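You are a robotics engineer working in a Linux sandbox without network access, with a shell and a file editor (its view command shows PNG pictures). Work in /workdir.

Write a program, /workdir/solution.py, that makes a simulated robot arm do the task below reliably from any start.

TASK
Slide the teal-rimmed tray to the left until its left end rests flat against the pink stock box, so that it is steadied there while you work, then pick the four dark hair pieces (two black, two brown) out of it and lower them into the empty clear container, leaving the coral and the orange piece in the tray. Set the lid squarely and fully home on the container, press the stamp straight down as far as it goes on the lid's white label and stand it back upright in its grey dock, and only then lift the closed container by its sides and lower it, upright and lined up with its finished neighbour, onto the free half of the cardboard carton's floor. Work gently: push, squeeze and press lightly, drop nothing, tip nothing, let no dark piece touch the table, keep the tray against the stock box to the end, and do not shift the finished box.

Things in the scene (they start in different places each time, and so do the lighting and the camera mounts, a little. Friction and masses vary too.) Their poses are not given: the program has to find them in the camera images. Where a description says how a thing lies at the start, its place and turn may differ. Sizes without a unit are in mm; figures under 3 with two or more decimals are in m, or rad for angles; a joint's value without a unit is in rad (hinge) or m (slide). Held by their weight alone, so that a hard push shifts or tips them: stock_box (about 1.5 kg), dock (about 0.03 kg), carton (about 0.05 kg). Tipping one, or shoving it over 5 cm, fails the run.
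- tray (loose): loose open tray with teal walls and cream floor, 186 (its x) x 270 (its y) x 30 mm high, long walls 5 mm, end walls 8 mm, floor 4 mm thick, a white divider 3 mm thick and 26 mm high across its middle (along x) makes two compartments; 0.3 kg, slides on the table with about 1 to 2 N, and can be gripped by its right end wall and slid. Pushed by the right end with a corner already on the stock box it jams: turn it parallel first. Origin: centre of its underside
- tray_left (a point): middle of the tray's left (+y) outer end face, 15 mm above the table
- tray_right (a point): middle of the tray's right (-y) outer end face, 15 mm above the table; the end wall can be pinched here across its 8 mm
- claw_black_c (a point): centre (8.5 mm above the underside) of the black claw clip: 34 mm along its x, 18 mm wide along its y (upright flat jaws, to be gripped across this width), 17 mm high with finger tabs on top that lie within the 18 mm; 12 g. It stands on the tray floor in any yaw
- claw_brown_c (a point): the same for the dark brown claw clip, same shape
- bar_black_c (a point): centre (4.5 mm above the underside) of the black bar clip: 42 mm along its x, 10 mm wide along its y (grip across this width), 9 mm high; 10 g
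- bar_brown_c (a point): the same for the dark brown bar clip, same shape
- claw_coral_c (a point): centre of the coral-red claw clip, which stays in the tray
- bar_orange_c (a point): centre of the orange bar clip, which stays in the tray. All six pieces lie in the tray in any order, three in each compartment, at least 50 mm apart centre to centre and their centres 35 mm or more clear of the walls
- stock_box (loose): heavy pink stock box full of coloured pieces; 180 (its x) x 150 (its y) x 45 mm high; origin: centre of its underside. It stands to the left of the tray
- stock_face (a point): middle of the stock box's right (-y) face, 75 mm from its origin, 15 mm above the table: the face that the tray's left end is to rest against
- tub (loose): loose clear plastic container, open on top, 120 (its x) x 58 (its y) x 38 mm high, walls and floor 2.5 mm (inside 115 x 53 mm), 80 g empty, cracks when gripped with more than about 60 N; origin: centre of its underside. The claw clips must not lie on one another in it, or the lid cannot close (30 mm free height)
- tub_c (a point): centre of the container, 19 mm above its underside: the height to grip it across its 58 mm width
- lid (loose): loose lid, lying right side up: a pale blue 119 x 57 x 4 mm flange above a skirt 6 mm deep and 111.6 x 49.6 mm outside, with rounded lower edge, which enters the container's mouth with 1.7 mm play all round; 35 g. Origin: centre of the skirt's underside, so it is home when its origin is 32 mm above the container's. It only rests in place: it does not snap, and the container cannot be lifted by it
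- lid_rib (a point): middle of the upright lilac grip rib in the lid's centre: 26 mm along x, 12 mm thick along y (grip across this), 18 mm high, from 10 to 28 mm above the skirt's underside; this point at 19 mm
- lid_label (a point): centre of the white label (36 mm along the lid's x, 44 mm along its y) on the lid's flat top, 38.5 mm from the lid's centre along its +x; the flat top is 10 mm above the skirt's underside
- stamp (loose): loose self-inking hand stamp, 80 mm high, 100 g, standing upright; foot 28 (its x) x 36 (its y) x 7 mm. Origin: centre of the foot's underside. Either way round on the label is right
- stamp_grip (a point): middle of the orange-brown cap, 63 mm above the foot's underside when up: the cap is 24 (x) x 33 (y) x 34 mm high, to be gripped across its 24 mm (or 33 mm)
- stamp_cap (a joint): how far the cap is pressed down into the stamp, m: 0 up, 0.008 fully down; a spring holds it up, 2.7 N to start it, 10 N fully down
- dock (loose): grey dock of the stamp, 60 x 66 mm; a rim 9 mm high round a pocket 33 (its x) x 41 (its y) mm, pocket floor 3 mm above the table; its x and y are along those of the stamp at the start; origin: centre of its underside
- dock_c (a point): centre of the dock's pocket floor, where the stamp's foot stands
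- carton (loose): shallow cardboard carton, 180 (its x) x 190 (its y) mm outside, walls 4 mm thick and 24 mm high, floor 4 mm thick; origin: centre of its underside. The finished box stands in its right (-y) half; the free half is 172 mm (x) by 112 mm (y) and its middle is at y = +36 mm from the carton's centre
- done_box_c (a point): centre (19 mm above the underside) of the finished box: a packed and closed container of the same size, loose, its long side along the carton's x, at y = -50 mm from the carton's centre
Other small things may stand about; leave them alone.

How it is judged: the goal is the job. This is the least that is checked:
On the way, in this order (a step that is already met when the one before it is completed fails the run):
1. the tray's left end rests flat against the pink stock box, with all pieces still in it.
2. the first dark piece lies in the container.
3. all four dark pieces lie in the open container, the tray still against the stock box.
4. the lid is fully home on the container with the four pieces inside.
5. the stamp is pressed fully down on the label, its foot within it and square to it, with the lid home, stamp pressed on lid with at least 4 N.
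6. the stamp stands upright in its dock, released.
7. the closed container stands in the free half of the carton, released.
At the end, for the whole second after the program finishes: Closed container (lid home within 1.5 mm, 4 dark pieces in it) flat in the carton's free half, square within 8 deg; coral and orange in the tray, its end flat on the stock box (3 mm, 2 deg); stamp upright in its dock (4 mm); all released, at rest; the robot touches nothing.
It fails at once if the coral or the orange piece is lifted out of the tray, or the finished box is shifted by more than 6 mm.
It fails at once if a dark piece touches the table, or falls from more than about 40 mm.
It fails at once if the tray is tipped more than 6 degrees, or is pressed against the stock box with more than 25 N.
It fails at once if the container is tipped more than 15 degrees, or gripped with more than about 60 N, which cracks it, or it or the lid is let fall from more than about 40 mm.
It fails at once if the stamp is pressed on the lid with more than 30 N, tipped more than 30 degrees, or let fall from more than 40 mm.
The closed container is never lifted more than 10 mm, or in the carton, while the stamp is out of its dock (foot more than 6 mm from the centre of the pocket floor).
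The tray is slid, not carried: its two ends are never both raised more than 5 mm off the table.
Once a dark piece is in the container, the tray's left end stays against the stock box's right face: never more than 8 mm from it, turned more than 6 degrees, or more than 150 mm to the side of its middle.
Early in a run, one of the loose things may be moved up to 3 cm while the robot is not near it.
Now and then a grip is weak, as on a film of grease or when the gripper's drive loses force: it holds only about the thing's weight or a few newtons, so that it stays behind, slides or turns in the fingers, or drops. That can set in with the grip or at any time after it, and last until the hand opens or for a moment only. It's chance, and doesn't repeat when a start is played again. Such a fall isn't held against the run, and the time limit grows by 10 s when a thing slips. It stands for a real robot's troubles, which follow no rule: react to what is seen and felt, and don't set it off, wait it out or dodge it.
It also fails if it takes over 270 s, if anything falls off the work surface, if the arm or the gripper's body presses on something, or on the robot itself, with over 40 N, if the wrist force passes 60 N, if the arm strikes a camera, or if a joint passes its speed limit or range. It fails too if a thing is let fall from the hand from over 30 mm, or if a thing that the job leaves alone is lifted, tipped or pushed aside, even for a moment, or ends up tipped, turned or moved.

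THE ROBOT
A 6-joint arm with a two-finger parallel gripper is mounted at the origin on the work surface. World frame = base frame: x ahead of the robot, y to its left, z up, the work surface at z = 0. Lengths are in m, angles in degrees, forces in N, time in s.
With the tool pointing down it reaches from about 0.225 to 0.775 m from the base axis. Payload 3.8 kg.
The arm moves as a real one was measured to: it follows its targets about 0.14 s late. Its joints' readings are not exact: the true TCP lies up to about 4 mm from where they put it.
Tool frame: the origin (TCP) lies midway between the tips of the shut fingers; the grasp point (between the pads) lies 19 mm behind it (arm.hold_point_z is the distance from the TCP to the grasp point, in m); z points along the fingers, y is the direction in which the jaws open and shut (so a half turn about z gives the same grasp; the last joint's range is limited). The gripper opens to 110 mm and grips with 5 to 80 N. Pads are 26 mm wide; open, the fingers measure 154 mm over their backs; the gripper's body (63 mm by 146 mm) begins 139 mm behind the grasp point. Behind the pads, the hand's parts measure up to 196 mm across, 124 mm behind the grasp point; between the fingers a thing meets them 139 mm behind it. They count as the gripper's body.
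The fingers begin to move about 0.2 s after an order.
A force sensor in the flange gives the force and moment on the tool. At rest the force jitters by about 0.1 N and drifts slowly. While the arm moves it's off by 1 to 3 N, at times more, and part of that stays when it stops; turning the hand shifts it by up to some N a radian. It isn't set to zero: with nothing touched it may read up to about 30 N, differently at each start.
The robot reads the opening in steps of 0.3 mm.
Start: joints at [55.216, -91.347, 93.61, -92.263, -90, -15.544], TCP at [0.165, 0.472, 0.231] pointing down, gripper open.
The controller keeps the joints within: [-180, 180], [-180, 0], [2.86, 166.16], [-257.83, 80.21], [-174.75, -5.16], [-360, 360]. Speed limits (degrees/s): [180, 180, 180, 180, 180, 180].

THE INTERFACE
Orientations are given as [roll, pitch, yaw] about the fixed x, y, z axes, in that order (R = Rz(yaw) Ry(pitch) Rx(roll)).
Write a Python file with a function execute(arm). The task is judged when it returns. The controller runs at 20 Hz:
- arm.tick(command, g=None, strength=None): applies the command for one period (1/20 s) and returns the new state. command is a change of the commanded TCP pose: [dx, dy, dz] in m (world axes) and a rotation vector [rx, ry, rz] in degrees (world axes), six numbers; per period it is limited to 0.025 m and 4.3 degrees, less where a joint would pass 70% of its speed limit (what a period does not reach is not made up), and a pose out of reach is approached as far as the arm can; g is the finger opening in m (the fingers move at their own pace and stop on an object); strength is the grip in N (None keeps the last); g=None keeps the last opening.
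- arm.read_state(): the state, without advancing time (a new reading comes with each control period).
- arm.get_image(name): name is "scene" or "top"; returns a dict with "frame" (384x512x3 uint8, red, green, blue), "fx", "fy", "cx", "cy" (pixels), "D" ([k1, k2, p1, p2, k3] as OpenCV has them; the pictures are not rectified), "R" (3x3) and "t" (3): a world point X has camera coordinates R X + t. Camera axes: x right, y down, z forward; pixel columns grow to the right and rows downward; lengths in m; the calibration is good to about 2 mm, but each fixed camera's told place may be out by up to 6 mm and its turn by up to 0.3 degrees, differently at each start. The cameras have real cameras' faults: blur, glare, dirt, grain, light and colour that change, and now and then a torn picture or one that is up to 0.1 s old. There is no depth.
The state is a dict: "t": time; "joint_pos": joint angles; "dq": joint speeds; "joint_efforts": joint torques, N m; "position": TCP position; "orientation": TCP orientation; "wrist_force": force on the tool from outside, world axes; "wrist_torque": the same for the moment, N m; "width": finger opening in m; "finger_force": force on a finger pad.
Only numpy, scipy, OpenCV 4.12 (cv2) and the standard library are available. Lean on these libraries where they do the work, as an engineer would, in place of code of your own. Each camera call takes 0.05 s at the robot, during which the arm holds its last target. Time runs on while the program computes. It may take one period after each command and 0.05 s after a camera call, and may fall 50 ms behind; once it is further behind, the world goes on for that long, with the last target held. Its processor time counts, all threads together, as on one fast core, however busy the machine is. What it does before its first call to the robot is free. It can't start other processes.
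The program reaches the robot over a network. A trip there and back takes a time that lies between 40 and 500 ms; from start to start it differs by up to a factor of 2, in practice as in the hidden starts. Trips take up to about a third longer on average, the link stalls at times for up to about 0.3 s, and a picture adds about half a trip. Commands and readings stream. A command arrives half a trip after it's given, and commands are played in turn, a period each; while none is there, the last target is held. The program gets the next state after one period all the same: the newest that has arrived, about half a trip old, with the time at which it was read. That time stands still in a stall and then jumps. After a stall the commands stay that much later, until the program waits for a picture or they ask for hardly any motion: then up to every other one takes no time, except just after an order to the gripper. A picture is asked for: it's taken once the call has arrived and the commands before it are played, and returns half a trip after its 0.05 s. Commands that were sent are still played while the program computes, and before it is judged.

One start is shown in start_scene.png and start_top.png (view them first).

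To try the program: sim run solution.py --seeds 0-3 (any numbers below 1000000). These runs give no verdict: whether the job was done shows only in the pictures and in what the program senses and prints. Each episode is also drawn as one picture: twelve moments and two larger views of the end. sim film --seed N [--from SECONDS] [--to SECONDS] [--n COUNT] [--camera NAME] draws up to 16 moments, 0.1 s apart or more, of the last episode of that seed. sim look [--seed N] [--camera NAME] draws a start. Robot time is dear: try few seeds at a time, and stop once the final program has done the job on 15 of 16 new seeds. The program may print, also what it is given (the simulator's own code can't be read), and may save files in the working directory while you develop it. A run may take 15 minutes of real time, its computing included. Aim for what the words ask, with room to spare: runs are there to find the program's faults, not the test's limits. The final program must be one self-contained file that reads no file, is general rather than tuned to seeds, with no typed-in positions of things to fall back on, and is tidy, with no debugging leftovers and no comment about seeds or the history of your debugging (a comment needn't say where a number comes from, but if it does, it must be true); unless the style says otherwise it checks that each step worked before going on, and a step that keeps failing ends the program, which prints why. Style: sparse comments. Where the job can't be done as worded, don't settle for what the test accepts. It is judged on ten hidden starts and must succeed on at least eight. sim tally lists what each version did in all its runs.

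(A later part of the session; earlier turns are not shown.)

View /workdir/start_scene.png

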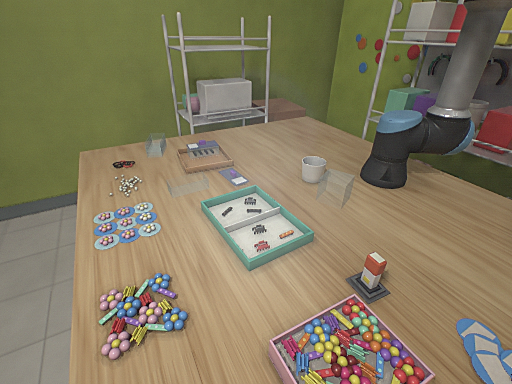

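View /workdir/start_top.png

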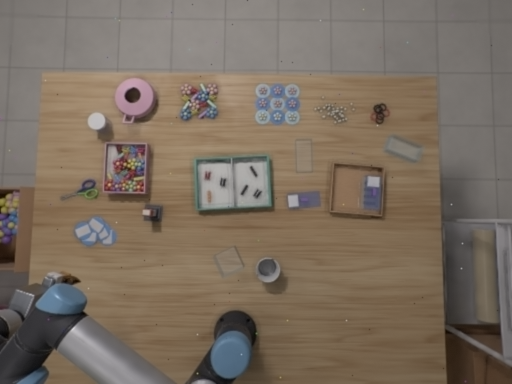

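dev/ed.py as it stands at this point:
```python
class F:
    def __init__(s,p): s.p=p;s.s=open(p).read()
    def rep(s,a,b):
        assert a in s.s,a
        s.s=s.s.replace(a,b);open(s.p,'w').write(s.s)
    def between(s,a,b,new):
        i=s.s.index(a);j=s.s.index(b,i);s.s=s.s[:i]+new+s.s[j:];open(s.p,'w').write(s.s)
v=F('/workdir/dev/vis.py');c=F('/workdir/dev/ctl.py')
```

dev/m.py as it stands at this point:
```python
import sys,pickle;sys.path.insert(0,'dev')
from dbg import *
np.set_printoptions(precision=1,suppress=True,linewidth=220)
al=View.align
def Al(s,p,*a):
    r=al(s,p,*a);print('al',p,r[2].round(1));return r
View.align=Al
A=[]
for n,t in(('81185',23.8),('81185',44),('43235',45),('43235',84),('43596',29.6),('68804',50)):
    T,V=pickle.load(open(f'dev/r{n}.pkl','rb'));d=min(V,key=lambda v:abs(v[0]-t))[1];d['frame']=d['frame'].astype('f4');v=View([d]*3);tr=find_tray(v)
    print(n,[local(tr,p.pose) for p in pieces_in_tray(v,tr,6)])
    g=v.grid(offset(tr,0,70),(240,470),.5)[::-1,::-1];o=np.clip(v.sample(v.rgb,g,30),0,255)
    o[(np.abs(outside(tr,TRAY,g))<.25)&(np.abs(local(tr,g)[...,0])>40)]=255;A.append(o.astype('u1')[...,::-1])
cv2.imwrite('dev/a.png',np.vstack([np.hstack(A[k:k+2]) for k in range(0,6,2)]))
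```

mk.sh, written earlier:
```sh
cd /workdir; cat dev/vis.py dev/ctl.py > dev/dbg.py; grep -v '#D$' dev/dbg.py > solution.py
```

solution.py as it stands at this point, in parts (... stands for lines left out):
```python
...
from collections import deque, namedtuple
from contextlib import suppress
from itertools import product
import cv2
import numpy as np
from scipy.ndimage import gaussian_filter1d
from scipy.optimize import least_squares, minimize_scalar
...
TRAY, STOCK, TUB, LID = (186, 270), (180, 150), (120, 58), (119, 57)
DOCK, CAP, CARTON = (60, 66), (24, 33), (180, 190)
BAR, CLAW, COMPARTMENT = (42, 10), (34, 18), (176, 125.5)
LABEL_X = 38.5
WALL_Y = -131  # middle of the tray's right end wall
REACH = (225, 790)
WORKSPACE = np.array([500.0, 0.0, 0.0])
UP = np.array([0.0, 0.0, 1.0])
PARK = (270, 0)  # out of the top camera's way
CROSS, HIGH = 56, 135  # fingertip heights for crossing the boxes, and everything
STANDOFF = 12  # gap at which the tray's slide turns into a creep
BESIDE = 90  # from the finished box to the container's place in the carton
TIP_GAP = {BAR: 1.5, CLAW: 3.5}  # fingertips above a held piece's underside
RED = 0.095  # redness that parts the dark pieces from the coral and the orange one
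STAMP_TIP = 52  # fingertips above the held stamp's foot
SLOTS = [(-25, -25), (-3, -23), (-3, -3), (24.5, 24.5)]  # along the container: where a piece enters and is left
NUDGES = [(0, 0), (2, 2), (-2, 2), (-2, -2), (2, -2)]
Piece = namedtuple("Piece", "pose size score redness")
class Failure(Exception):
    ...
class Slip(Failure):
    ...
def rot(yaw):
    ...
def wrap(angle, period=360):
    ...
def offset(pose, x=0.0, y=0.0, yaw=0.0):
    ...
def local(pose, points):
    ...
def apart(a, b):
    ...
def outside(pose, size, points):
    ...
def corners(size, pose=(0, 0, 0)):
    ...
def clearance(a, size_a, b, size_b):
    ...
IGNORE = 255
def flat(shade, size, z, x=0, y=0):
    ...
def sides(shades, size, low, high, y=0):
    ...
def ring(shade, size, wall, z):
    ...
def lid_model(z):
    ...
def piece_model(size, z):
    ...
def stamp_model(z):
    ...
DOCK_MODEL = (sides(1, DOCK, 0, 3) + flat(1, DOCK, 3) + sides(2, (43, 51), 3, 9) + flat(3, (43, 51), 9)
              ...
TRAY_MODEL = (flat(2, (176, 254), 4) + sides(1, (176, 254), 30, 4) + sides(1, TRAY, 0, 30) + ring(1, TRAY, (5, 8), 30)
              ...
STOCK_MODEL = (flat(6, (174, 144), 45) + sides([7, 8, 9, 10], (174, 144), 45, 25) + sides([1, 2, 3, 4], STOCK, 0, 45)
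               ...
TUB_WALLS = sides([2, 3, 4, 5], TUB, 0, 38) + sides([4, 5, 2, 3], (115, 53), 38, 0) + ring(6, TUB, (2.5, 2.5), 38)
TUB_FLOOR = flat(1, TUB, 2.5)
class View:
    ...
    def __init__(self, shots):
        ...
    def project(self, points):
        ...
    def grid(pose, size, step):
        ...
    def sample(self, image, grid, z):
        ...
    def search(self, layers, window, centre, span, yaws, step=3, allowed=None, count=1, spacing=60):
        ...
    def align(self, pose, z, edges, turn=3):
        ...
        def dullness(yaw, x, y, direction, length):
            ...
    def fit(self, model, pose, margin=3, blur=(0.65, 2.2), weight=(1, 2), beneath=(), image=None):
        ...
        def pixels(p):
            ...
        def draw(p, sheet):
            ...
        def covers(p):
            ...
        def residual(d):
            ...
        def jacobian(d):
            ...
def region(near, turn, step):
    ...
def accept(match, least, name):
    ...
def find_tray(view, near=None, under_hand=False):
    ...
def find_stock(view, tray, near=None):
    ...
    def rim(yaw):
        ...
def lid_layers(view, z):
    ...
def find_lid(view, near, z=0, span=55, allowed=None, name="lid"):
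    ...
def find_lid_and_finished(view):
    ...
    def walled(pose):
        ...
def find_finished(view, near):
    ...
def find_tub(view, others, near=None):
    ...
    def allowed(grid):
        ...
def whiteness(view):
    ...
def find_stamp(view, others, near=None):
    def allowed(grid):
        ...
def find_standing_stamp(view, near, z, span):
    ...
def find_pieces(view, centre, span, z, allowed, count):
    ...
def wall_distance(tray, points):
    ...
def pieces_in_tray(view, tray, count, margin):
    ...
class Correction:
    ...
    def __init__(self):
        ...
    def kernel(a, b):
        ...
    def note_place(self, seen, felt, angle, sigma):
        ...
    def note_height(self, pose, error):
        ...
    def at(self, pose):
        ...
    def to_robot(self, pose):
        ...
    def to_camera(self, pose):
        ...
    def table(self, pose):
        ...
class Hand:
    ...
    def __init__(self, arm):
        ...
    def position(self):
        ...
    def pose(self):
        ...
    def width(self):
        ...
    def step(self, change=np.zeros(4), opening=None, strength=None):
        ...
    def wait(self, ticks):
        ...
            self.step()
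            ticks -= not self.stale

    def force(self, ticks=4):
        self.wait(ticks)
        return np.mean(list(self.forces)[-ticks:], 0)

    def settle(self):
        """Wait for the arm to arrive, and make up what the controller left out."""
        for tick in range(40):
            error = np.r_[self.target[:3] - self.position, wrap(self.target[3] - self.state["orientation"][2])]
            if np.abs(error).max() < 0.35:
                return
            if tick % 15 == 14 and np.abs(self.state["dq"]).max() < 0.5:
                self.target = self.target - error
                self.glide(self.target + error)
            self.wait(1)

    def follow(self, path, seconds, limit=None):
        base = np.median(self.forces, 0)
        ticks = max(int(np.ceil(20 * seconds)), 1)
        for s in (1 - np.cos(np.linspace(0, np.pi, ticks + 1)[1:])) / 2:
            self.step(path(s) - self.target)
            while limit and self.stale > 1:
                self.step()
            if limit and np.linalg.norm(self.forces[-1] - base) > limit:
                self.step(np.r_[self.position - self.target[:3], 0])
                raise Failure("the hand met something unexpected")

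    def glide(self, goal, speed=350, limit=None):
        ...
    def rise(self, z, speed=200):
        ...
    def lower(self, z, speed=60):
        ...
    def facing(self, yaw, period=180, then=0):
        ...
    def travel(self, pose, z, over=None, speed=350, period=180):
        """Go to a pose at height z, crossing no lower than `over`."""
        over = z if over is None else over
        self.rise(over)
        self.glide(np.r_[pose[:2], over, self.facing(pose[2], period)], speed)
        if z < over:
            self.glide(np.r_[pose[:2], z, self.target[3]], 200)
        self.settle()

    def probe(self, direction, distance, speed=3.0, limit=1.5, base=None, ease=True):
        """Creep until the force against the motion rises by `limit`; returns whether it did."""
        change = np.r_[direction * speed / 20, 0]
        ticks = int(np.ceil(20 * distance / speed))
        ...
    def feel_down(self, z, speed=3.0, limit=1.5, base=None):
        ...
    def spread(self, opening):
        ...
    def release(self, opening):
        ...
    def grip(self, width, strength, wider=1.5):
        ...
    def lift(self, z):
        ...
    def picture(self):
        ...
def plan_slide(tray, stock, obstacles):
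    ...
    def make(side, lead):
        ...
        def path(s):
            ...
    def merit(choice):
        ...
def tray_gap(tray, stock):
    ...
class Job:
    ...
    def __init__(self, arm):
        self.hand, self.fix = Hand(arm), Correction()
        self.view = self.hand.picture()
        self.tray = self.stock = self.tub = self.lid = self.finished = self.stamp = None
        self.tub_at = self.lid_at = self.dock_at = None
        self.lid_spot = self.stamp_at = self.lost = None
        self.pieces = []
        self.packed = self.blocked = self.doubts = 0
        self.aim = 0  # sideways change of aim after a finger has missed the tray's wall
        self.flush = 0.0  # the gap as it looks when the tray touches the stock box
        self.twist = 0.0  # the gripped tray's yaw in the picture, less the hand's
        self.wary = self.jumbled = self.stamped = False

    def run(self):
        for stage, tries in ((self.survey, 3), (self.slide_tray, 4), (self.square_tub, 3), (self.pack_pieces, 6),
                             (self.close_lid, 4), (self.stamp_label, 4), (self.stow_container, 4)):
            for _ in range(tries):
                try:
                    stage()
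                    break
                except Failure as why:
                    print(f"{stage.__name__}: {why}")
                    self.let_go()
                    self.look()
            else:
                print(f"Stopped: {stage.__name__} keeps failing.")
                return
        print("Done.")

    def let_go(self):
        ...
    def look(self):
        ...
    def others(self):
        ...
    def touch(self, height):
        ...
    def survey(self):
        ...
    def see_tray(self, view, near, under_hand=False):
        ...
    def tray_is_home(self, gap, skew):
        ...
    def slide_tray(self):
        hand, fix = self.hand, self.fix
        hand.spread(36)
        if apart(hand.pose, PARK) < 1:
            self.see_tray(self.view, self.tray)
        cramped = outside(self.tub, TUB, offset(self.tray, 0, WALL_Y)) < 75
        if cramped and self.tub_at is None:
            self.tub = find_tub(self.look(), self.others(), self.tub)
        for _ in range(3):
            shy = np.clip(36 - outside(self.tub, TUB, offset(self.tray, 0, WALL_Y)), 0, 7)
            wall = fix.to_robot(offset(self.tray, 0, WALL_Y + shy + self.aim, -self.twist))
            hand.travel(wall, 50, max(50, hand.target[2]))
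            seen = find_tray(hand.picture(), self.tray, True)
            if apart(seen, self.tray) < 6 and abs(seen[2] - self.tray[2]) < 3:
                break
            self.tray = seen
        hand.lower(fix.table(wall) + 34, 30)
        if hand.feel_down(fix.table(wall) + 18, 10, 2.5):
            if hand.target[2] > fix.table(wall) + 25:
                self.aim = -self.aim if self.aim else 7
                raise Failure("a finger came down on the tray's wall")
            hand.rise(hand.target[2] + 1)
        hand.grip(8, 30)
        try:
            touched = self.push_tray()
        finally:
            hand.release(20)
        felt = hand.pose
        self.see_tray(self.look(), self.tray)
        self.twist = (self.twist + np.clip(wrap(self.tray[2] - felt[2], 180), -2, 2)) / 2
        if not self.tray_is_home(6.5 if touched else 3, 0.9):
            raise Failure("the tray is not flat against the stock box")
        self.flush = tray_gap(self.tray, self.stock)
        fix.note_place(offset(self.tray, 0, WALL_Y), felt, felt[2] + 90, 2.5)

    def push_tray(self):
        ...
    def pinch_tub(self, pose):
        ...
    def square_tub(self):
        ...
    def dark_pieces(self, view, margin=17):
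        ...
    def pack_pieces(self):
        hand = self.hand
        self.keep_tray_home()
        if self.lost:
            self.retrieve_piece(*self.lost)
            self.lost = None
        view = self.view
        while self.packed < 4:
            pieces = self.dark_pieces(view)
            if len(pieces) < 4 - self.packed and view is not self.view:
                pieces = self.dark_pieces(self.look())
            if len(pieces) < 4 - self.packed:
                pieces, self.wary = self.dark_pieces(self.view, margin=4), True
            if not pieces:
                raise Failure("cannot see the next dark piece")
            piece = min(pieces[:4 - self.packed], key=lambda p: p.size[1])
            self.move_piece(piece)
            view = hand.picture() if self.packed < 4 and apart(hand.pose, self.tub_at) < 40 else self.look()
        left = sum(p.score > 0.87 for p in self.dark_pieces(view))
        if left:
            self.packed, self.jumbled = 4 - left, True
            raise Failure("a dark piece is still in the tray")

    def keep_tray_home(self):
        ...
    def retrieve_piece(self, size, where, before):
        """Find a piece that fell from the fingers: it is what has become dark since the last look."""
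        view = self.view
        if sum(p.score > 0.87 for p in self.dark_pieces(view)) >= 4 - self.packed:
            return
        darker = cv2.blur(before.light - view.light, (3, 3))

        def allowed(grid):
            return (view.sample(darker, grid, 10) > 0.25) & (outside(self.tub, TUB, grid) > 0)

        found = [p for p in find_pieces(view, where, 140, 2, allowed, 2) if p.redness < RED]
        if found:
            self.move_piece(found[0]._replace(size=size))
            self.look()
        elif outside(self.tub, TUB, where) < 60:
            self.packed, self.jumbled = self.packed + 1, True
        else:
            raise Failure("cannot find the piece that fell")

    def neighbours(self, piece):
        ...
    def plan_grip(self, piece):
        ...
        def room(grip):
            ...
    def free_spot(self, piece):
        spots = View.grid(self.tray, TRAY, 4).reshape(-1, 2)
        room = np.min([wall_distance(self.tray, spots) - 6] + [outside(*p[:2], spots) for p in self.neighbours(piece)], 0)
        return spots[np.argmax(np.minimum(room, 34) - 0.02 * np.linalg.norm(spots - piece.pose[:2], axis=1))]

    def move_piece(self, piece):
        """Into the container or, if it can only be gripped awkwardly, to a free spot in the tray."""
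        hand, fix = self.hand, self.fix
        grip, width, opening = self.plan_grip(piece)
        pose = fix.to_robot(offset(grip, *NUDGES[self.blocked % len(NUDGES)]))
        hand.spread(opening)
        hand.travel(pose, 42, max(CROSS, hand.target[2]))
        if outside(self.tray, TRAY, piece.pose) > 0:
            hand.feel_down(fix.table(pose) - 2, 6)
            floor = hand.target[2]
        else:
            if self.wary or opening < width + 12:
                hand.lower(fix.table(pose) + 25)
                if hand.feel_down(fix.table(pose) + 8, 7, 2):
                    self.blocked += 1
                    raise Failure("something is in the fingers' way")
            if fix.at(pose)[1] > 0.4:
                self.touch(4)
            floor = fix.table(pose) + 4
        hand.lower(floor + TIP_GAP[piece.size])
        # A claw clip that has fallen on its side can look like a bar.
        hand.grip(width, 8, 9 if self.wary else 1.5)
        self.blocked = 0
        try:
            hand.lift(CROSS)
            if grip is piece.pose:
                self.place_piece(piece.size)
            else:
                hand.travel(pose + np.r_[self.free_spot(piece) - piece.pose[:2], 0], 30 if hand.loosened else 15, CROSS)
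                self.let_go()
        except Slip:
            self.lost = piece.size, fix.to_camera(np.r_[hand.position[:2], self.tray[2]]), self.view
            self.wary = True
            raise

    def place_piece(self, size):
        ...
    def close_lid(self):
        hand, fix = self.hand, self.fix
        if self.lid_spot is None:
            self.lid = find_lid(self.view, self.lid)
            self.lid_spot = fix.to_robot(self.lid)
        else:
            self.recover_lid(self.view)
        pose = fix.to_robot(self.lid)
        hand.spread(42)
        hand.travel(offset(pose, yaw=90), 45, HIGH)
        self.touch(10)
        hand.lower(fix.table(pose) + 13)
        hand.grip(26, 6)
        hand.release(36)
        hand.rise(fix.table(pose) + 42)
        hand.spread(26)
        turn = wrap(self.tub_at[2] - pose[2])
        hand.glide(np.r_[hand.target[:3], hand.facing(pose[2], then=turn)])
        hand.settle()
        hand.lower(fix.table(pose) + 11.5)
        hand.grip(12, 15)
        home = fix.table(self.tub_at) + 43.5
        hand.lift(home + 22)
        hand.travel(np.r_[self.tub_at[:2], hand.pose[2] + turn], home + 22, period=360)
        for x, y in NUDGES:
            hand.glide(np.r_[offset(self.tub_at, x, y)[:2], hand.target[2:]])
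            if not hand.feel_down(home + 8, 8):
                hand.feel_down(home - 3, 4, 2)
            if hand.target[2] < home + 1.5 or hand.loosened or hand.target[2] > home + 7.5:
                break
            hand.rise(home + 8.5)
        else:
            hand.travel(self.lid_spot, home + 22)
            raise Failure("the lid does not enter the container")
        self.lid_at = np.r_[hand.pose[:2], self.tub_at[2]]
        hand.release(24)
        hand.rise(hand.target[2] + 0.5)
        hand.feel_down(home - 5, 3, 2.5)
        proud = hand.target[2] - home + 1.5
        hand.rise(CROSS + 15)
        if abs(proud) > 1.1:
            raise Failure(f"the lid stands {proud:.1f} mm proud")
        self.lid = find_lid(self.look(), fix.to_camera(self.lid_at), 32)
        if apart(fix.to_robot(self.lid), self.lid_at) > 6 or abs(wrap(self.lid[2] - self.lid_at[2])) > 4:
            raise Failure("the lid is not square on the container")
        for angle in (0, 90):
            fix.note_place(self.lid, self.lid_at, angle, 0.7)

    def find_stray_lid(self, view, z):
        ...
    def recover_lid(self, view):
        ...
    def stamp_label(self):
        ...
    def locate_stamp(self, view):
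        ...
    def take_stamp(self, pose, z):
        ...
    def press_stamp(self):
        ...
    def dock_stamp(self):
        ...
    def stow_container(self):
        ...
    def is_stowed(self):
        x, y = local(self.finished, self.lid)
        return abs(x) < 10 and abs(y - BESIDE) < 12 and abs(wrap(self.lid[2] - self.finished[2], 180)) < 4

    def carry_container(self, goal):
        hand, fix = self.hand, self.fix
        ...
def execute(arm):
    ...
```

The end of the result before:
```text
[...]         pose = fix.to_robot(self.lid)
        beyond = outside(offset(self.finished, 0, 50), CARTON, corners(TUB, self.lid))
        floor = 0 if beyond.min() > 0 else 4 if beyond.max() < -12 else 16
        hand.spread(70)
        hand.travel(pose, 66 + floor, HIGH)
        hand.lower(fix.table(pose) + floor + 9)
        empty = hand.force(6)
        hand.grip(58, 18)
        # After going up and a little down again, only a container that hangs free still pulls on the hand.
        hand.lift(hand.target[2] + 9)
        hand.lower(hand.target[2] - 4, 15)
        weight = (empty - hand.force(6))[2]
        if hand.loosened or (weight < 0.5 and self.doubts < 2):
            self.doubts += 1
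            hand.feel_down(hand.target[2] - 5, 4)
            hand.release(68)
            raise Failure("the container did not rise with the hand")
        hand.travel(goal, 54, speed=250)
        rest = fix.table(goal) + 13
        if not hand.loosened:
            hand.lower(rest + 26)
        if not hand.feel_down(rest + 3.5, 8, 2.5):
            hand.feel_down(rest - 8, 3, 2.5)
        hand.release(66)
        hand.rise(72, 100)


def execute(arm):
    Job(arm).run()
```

```bash
cd /workdir/dev; grep -c resync log*; python3 - <<'E'
from ed import *
c.between("    def settle(self):","    def follow",'''    def error(self):
        return np.r_[self.target[:3] - self.position, wrap(self.target[3] - self.state["orientation"][2])]

    def settle(self):
        for _ in range(20):
            if np.abs(self.error()).max() < 0.35:
                return True
            self.wait(1)
        return False

''')
c.rep("""            self.glide(np.r_[pose[:2], z, self.target[3]], 200)
        self.settle()
""","""            self.glide(np.r_[pose[:2], z, self.target[3]], 200)
        if not self.settle():
            # The controller does not make up motion that it had to cut short.
            goal, self.target = self.target, self.target - self.error()
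            self.glide(goal, 30, limit=8)
            self.settle()
""")
c.rep("        for s in (1 - np.cos(np.linspace(0, np.pi, ticks + 1)[1:])) / 2:\n            self.step(path(s) - self.target)",
"        for tick in range(1, ticks + (4 if limit else 1)):\n            self.step(path((1 - np.cos(np.pi * min(tick / ticks, 1))) / 2) - self.target)")
c.rep("p.score > 0.87","p.score > 0.8")
c.rep("""        else:
            raise Failure("cannot find the piece that fell")
""","")
c.rep("            self.lost = piece.size, fix.to_camera(np.r_[hand.position[:2], self.tray[2]]), self.view\n",
"            where = fix.to_camera(np.r_[hand.position[:2], self.tray[2]])\n            self.lost = piece.size, where, self.lost[2] if self.lost else self.view\n")
c.rep("if abs(proud) > 1.1:","if not -2 < proud < 1:")
c.rep("else 3, 0.9)","else 3, 1.1)")
c.rep("        room = np.min([wall_distance(self.tray, spots) - 6] + [outside(*p[:2], spots) for p in self.neighbours(piece)], 0)\n",
"        gaps = [outside(p.pose, p.size, spots) for p in self.neighbours(piece)]\n        room = np.min([wall_distance(self.tray, spots) - 6, *gaps], 0)\n")
c.rep("        self.wary = self.jumbled = self.stamped = False\n","        self.wary = False  # a piece may lie anyhow in the tray\n        self.jumbled = False  # a piece may lie anyhow in the container\n        self.stamped = False\n")
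c.rep('        print("Done.")\n','''        x, y = local(self.finished, self.lid)
        print(f"Done. The container stands {y:.0f} mm beside its neighbour, {x:.0f} mm ahead of it and turned by "
              f"{wrap(self.lid[2] - self.finished[2], 180):.1f} degrees; "
              f"the tray is turned by {self.tray[2] - self.stock[2]:.1f} degrees from the stock box.")
''')
E
cd ..; sh dev/mk.sh; grep -n 'log(\|TRACE\|VIEWS\|SCORES\|pickle' solution.py; awk 'length>120{print FILENAME": "FNR}' solution.py; wc -l solution.py; sim run solution.py --seeds 1000-1007
```

```text
log1:0
log2:0
log3:0
log4:0
log5:0
140:        log = np.log(self.rgb + 8)
1179 solution.py
seed 1000: ran (185.17 s, 4.63 s of it while the program computed)
  peaks (forces smoothed over 0.04 s; joint_speed as a share of its limit): {'wrist_N': 16.64, 'joint_speed': 0.55}
  printed:
    Done. The container stands 91 mm beside its neighbour, -0 mm ahead of it and turned by -0.1 degrees; the tray is turned by 0.3 degrees from the stock box.
seed 1001: ran (181.28 s, 4.01 s of it while the program computed)
  peaks (forces smoothed over 0.04 s; joint_speed as a share of its limit): {'wrist_N': 15.33, 'joint_speed': 0.45}
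  printed:
    Done. The container stands 91 mm beside its neighbour, 1 mm ahead of it and turned by 0.1 degrees; the tray is turned by -0.2 degrees from the stock box.
seed 1002: ran (181.62 s, 5.09 s of it while the program computed)
  peaks (forces smoothed over 0.04 s; joint_speed as a share of its limit): {'wrist_N': 18.47, 'joint_speed': 0.48}
  printed:
    Done. The container stands 90 mm beside its neighbour, 1 mm ahead of it and turned by -0.1 degrees; the tray is turned by 0.2 degrees from the stock box.
seed 1003: ran (199.09 s, 4.48 s of it while the program computed)
  peaks (forces smoothed over 0.04 s; joint_speed as a share of its limit): {'wrist_N': 17.32, 'joint_speed': 0.63}
  printed:
    Done. The container stands 92 mm beside its neighbour, 1 mm ahead of it and turned by -0.3 degrees; the tray is turned by -0.0 degrees from the stock box.
seed 1004: ran (176.52 s, 4.95 s of it while the program computed)
  peaks (forces smoothed over 0.04 s; joint_speed as a share of its limit): {'wrist_N': 17.72, 'joint_speed': 0.57}
  printed:
    Done. The container stands 91 mm beside its neighbour, 0 mm ahead of it and turned by -0.1 degrees; the tray is turned by 0.0 degrees from the stock box.
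seed 1005: ran (197.92 s, 6.01 s of it while the program computed)
  peaks (forces smoothed over 0.04 s; joint_speed as a share of its limit): {'wrist_N': 15.61, 'joint_speed': 0.47}
  printed:
    Done. The container stands 91 mm beside its neighbour, 1 mm ahead of it and turned by -0.1 degrees; the tray is turned by -0.9 degrees from the stock box.
seed 1006: ran (193.91 s, 4.97 s of it while the program computed)
  peaks (forces smoothed over 0.04 s; joint_speed as a share of its limit): {'wrist_N': 17.63, 'joint_speed': 0.55}
  printed:
    Done. The container stands 91 mm beside its neighbour, 1 mm ahead of it and turned by -1.2 degrees; the tray is turned by 0.5 degrees from the stock box.
seed 1007: ran (186.12 s, 3.97 s of it while the program computed)
  peaks (forces smoothed over 0.04 s; joint_speed as a share of its limit): {'wrist_N': 16.18, 'joint_speed': 0.6}
  printed:
    Done. The container stands 90 mm beside its neighbour, 2 mm ahead of it and turned by -0.0 degrees; the tray is turned by -0.0 degrees from the stock box.
seed 1000 drawn, picture: /workdir/pics/film_51_1000.png
seed 1001 drawn, picture: /workdir/pics/film_51_1001.png
seed 1002 drawn, picture: /workdir/pics/film_51_1002.png
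seed 1003 drawn, picture: /workdir/pics/film_51_1003.png
seed 1004 drawn, picture: /workdir/pics/film_51_1004.png
seed 1005 drawn, picture: /workdir/pics/film_51_1005.png
seed 1006 drawn, picture: /workdir/pics/film_51_1006.png
seed 1007 drawn, picture: /workdir/pics/film_51_1007.png
8 run
```

```bash
cd /workdir; sim tally; cat > dev/ends.py <<'E'
import cv2,glob,sys,numpy as np
T=[]
for s in range(int(sys.argv[1]),int(sys.argv[1])+8):
    a=cv2.imread(sorted(glob.glob(f'pics/film_*_{s}.png'))[0])
    t=cv2.resize(a[810:990,110:490],(633,300),interpolation=cv2.INTER_CUBIC);c=cv2.resize(a[815:905,815:915],(333,300),interpolation=cv2.INTER_CUBIC)
    T.append(np.hstack([t,c]))
cv2.imwrite('dev/a.png',np.vstack([np.hstack(T[k:k+2]) for k in range(0,8,2)]))
E
python3 dev/ends.py 1000; sim film --seed 1004 --from 138 --to 155 --n 6 --camera scene; grep -o '^ *def [a-z_]*' solution.py | sort | uniq -d; sed -n 1,60p solution.py
```

View /workdir/dev/a.png

```text
versions 1-1: 2 runs
version 2, dev/grab.py: 18 runs, on seeds 2-19; peak wrist force 0 N, highest fall 0 mm, largest shift of a thing to be left alone 0 mm
version 3, dev/probe.py: 1 runs, on seeds 6; peak wrist force 17 N, highest fall 0 mm, largest shift of a thing to be left alone 0 mm
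version 4, dev/dbg.py: 1 runs, on seeds 0; peak wrist force 9 N, highest fall 0 mm, largest shift of a thing to be left alone 0 mm
version 5, dev/dbg.py: 2 runs, on seeds 0-1; peak wrist force 20 N, highest fall 0 mm, largest shift of a thing to be left alone 0 mm
version 6, dev/dbg.py: 4 runs, on seeds 2-5; peak wrist force 18 N, highest fall 0 mm, largest shift of a thing to be left alone 0 mm
version 7, dev/dbg.py: 4 runs, on seeds 2,6-7,11; peak wrist force 16 N, highest fall 0 mm, largest shift of a thing to be left alone 0 mm
version 8, dev/fA.py: 1 runs, on seeds 8; peak wrist force 16 N, highest fall 37 mm, largest shift of a thing to be left alone 0 mm
version 9, dev/fB.py: 1 runs, on seeds 9; peak wrist force 16 N, highest fall 9 mm, largest shift of a thing to be left alone 0 mm
version 10, dev/fC.py: 1 runs, on seeds 10; peak wrist force 16 N, highest fall 1 mm, largest shift of a thing to be left alone 0 mm
version 11, dev/dbg.py: 4 runs, on seeds 12-15; peak wrist force 17 N, highest fall 0 mm, largest shift of a thing to be left alone 0 mm
version 12, dev/dbg.py: 4 runs, on seeds 16-19; peak wrist force 16 N, highest fall 0 mm, largest shift of a thing to be left alone 0 mm
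version 13, solution.py as it stands: 8 runs, on seeds 1000-1007; peak wrist force 18 N, highest fall 0 mm, largest shift of a thing to be left alone 0 mm
picture: /workdir/pics/part_0_1004.png
    def __init__
    def allowed
"""Pack the dark hair pieces, close and stamp the container, and stand it in the carton.

Lengths are in mm and angles in degrees. A pose is [x, y, yaw] on the table.
"""
from collections import deque, namedtuple
from contextlib import suppress
from itertools import product

import cv2
import numpy as np
from scipy.ndimage import gaussian_filter1d
from scipy.optimize import least_squares, minimize_scalar

cv2.setNumThreads(1)

TRAY, STOCK, TUB, LID = (186, 270), (180, 150), (120, 58), (119, 57)
DOCK, CAP, CARTON = (60, 66), (24, 33), (180, 190)
BAR, CLAW, COMPARTMENT = (42, 10), (34, 18), (176, 125.5)
LABEL_X = 38.5
WALL_Y = -131  # middle of the tray's right end wall

REACH = (225, 790)
WORKSPACE = np.array([500.0, 0.0, 0.0])
UP = np.array([0.0, 0.0, 1.0])
PARK = (270, 0)  # out of the top camera's way
CROSS, HIGH = 56, 135  # fingertip heights for crossing the boxes, and everything
STANDOFF = 12  # gap at which the tray's slide turns into a creep
BESIDE = 90  # from the finished box to the container's place in the carton
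TIP_GAP = {BAR: 1.5, CLAW: 3.5}  # fingertips above a held piece's underside
RED = 0.095  # redness that parts the dark pieces from the coral and the orange one
STAMP_TIP = 52  # fingertips above the held stamp's foot
SLOTS = [(-25, -25), (-3, -23), (-3, -3), (24.5, 24.5)]  # along the container: where a piece enters and is left
NUDGES = [(0, 0), (2, 2), (-2, 2), (-2, -2), (2, -2)]

Piece = namedtuple("Piece", "pose size score redness")


class Failure(Exception):
    pass


class Slip(Failure):
    pass


def rot(yaw):
    c, s = np.cos(np.radians(yaw)), np.sin(np.radians(yaw))
    return np.array([[c, -s], [s, c]])


def wrap(angle, period=360):
    return (angle + period / 2) % period - period / 2


def offset(pose, x=0.0, y=0.0, yaw=0.0):
    return np.r_[pose[:2] + rot(pose[2]) @ [x, y], pose[2] + yaw]


def local(pose, points):
    return (np.asarray(points)[..., :2] - pose[:2]) @ rot(pose[2])
```

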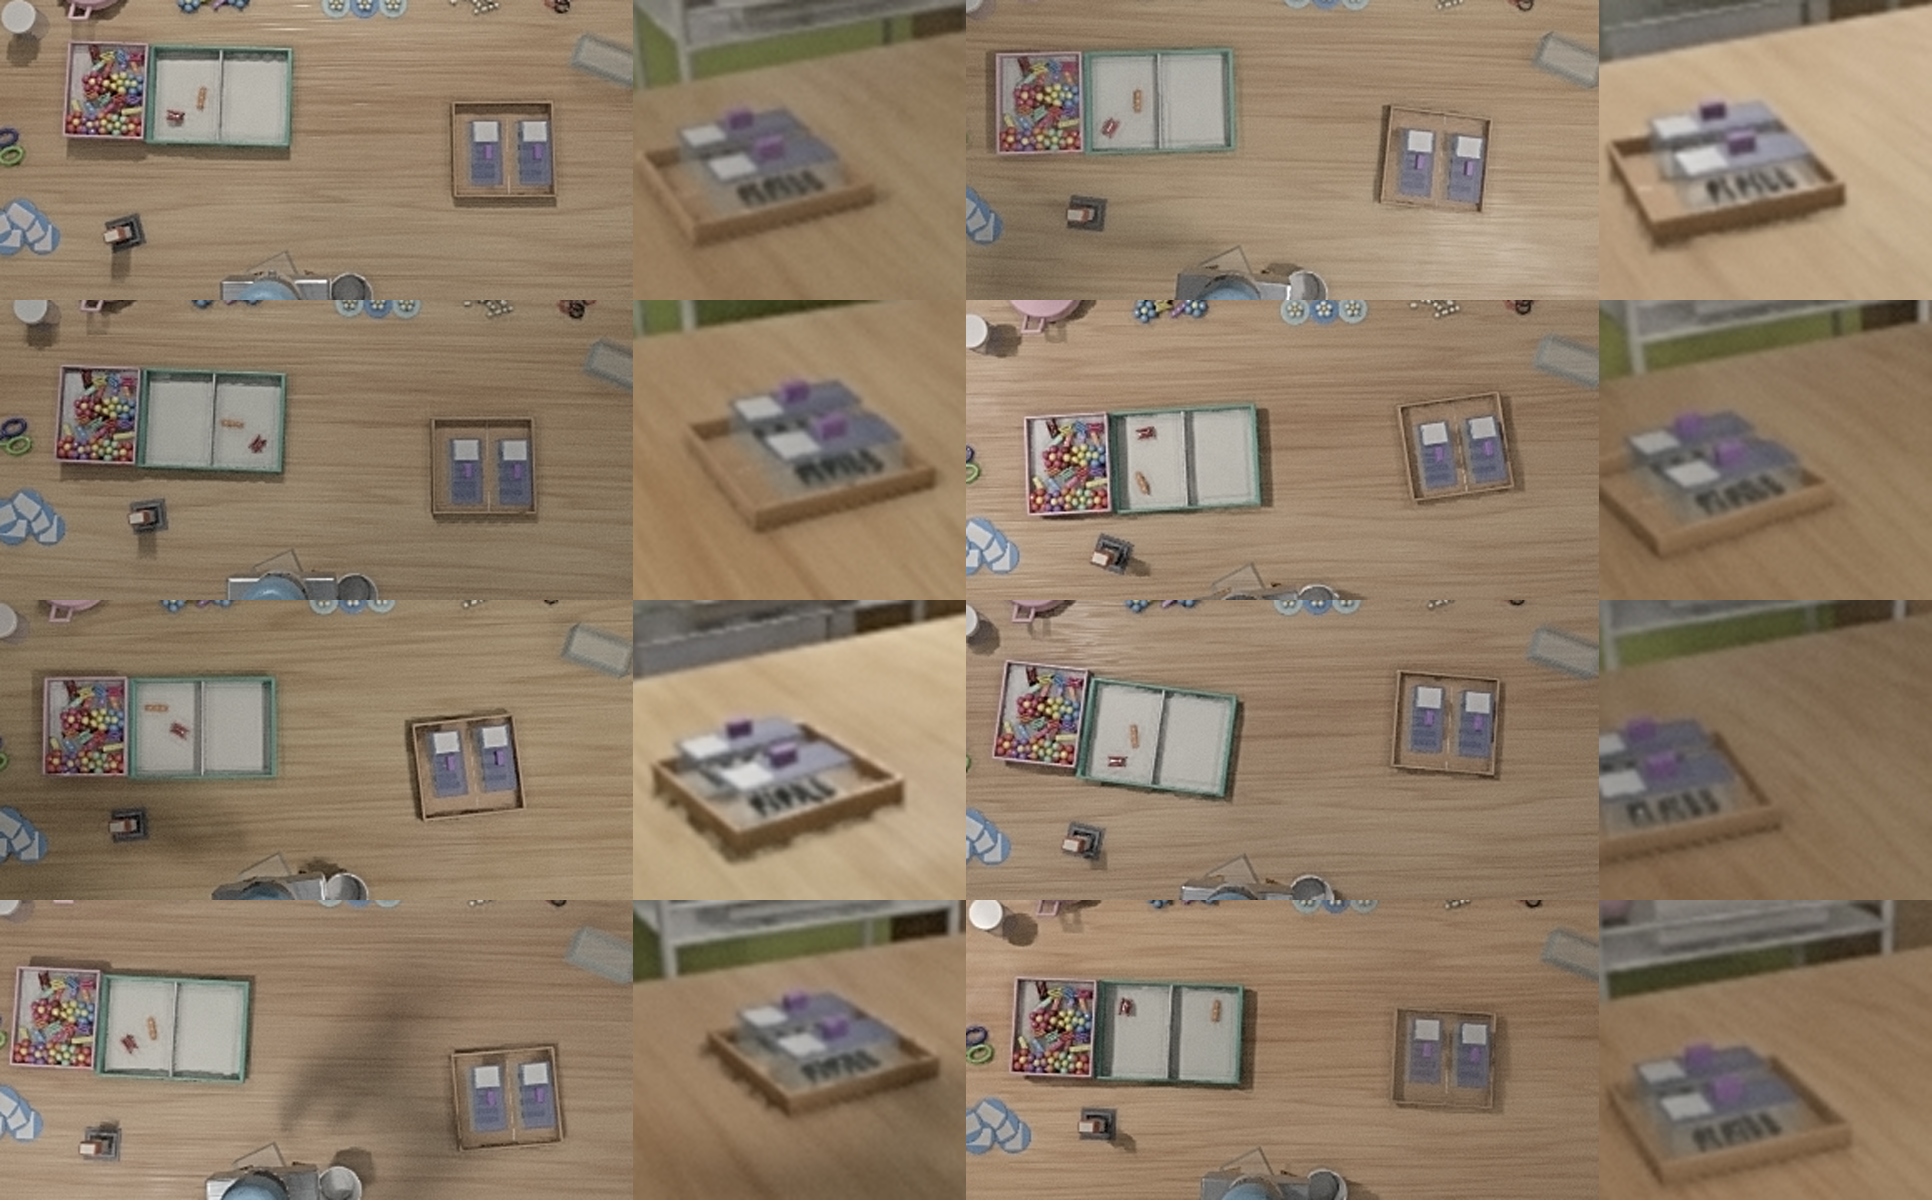

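```bash
cd /workdir; cat > dev/m.py <<'E'
import sys,pickle;sys.path.insert(0,'dev')
from dbg import *
for n,t0,t1,near in(('36934',155.5,200.3,[433,-238,0]),('58010',161.9,206,[422,-124,0]),('40635',182.9,208,[610,-130,0])):
    V=pickle.load(open(f'dev/r{n}.pkl','rb'))[1]
    def g(t):
        d=min(V,key=lambda v:abs(v[0]-t))[1];d['frame']=d['frame'].astype('f4');return View([d]*3)
    lab=offset(find_lid(g(t0),np.array(near,float),32),LABEL_X)
    s=find_standing_stamp(g(t1),lab,42,20);print(n,local(lab,s).round(1),round(wrap(s[2]-lab[2],180),1))
E
python3 dev/m.py; sim run solution.py --seeds 1008-1015 | grep -v 'drawn\|printed'; sim tally | tail -1; python3 dev/ends.py 1008
```

View /workdir/dev/a.png

```text
36934 [-0.4 -2.5] -0.6
58010 [ 0.2 -0.2] 0.3
40635 [0.4 0.9] -0.2
seed 1008: ran (179.07 s, 4.36 s of it while the program computed)
  peaks (forces smoothed over 0.04 s; joint_speed as a share of its limit): {'wrist_N': 15.05, 'joint_speed': 0.59}
    Done. The container stands 90 mm beside its neighbour, 2 mm ahead of it and turned by -0.1 degrees; the tray is turned by -0.1 degrees from the stock box.
seed 1009: ran (190.72 s, 4.22 s of it while the program computed)
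  peaks (forces smoothed over 0.04 s; joint_speed as a share of its limit): {'wrist_N': 16.76, 'joint_speed': 0.5}
    Done. The container stands 89 mm beside its neighbour, 1 mm ahead of it and turned by -0.6 degrees; the tray is turned by 0.1 degrees from the stock box.
seed 1010: ran (179.22 s, 4.41 s of it while the program computed)
  peaks (forces smoothed over 0.04 s; joint_speed as a share of its limit): {'wrist_N': 16.09, 'joint_speed': 0.58}
    Done. The container stands 91 mm beside its neighbour, 1 mm ahead of it and turned by -0.7 degrees; the tray is turned by 0.3 degrees from the stock box.
seed 1011: ran (190.69 s, 4.83 s of it while the program computed)
  peaks (forces smoothed over 0.04 s; joint_speed as a share of its limit): {'wrist_N': 18.86, 'joint_speed': 0.56}
    Done. The container stands 90 mm beside its neighbour, 0 mm ahead of it and turned by 0.4 degrees; the tray is turned by -0.3 degrees from the stock box.
seed 1012: ran (189.79 s, 4.8 s of it while the program computed)
  peaks (forces smoothed over 0.04 s; joint_speed as a share of its limit): {'wrist_N': 16.01, 'joint_speed': 0.47}
    Done. The container stands 90 mm beside its neighbour, 1 mm ahead of it and turned by -1.1 degrees; the tray is turned by -0.1 degrees from the stock box.
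seed 1013: ran (189.77 s, 5.77 s of it while the program computed)
  peaks (forces smoothed over 0.04 s; joint_speed as a share of its limit): {'wrist_N': 16.12, 'joint_speed': 0.5}
    pack_pieces: the grip gave way on lifting
    Done. The container stands 91 mm beside its neighbour, 0 mm ahead of it and turned by -0.6 degrees; the tray is turned by -0.7 degrees from the stock box.
seed 1014: ran (181.66 s, 4.51 s of it while the program computed)
  peaks (forces smoothed over 0.04 s; joint_speed as a share of its limit): {'wrist_N': 16.19, 'joint_speed': 0.54}
    Done. The container stands 89 mm beside its neighbour, 1 mm ahead of it and turned by -0.0 degrees; the tray is turned by 0.3 degrees from the stock box.
seed 1015: ran (213.92 s, 4.35 s of it while the program computed)
  peaks (forces smoothed over 0.04 s; joint_speed as a share of its limit): {'wrist_N': 15.78, 'joint_speed': 0.63}
    Done. The container stands 90 mm beside its neighbour, 1 mm ahead of it and turned by 0.7 degrees; the tray is turned by 0.3 degrees from the stock box.
8 run
version 13, solution.py as it stands: 16 runs, on seeds 1000-1015; peak wrist force 19 N, highest fall 0 mm, largest shift of a thing to be left alone 0 mm
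```

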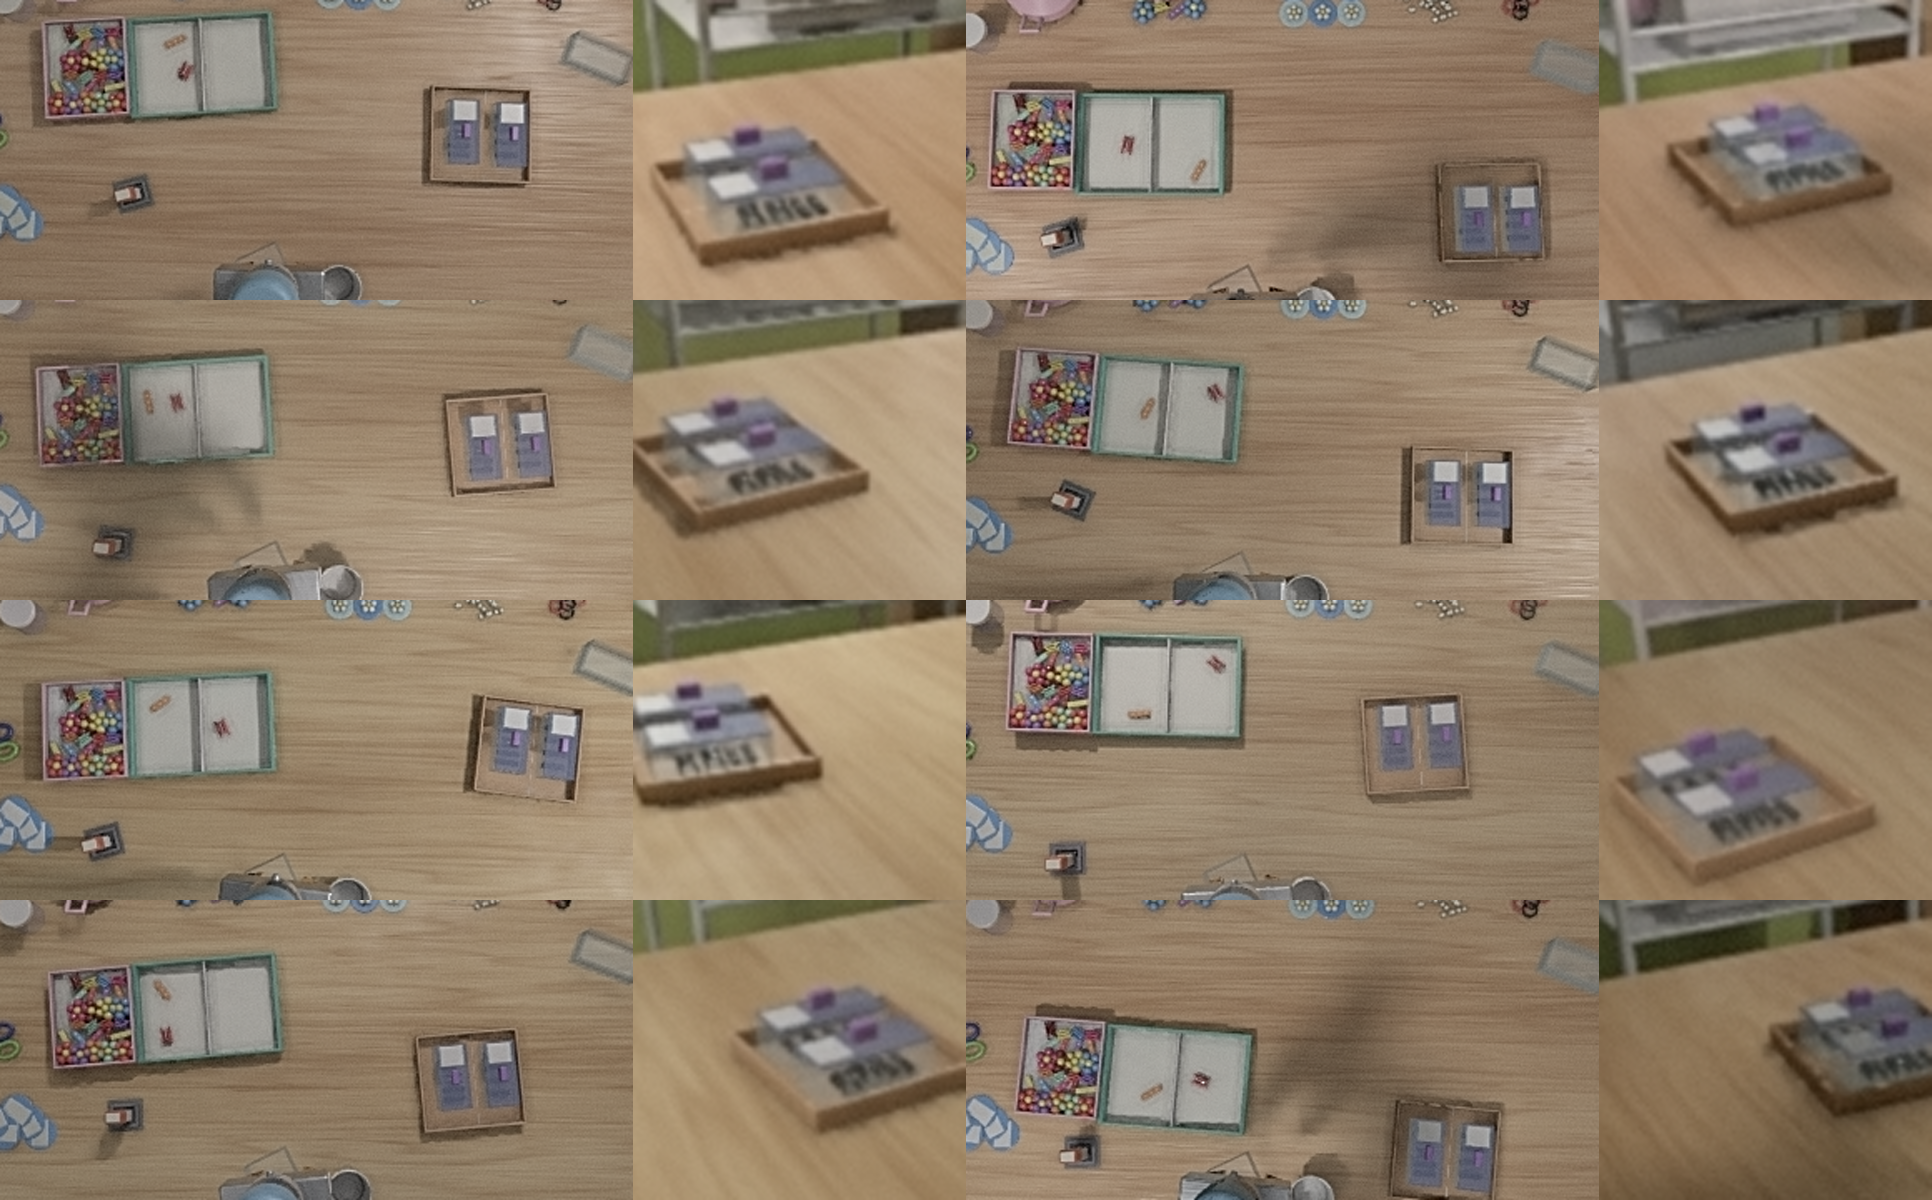

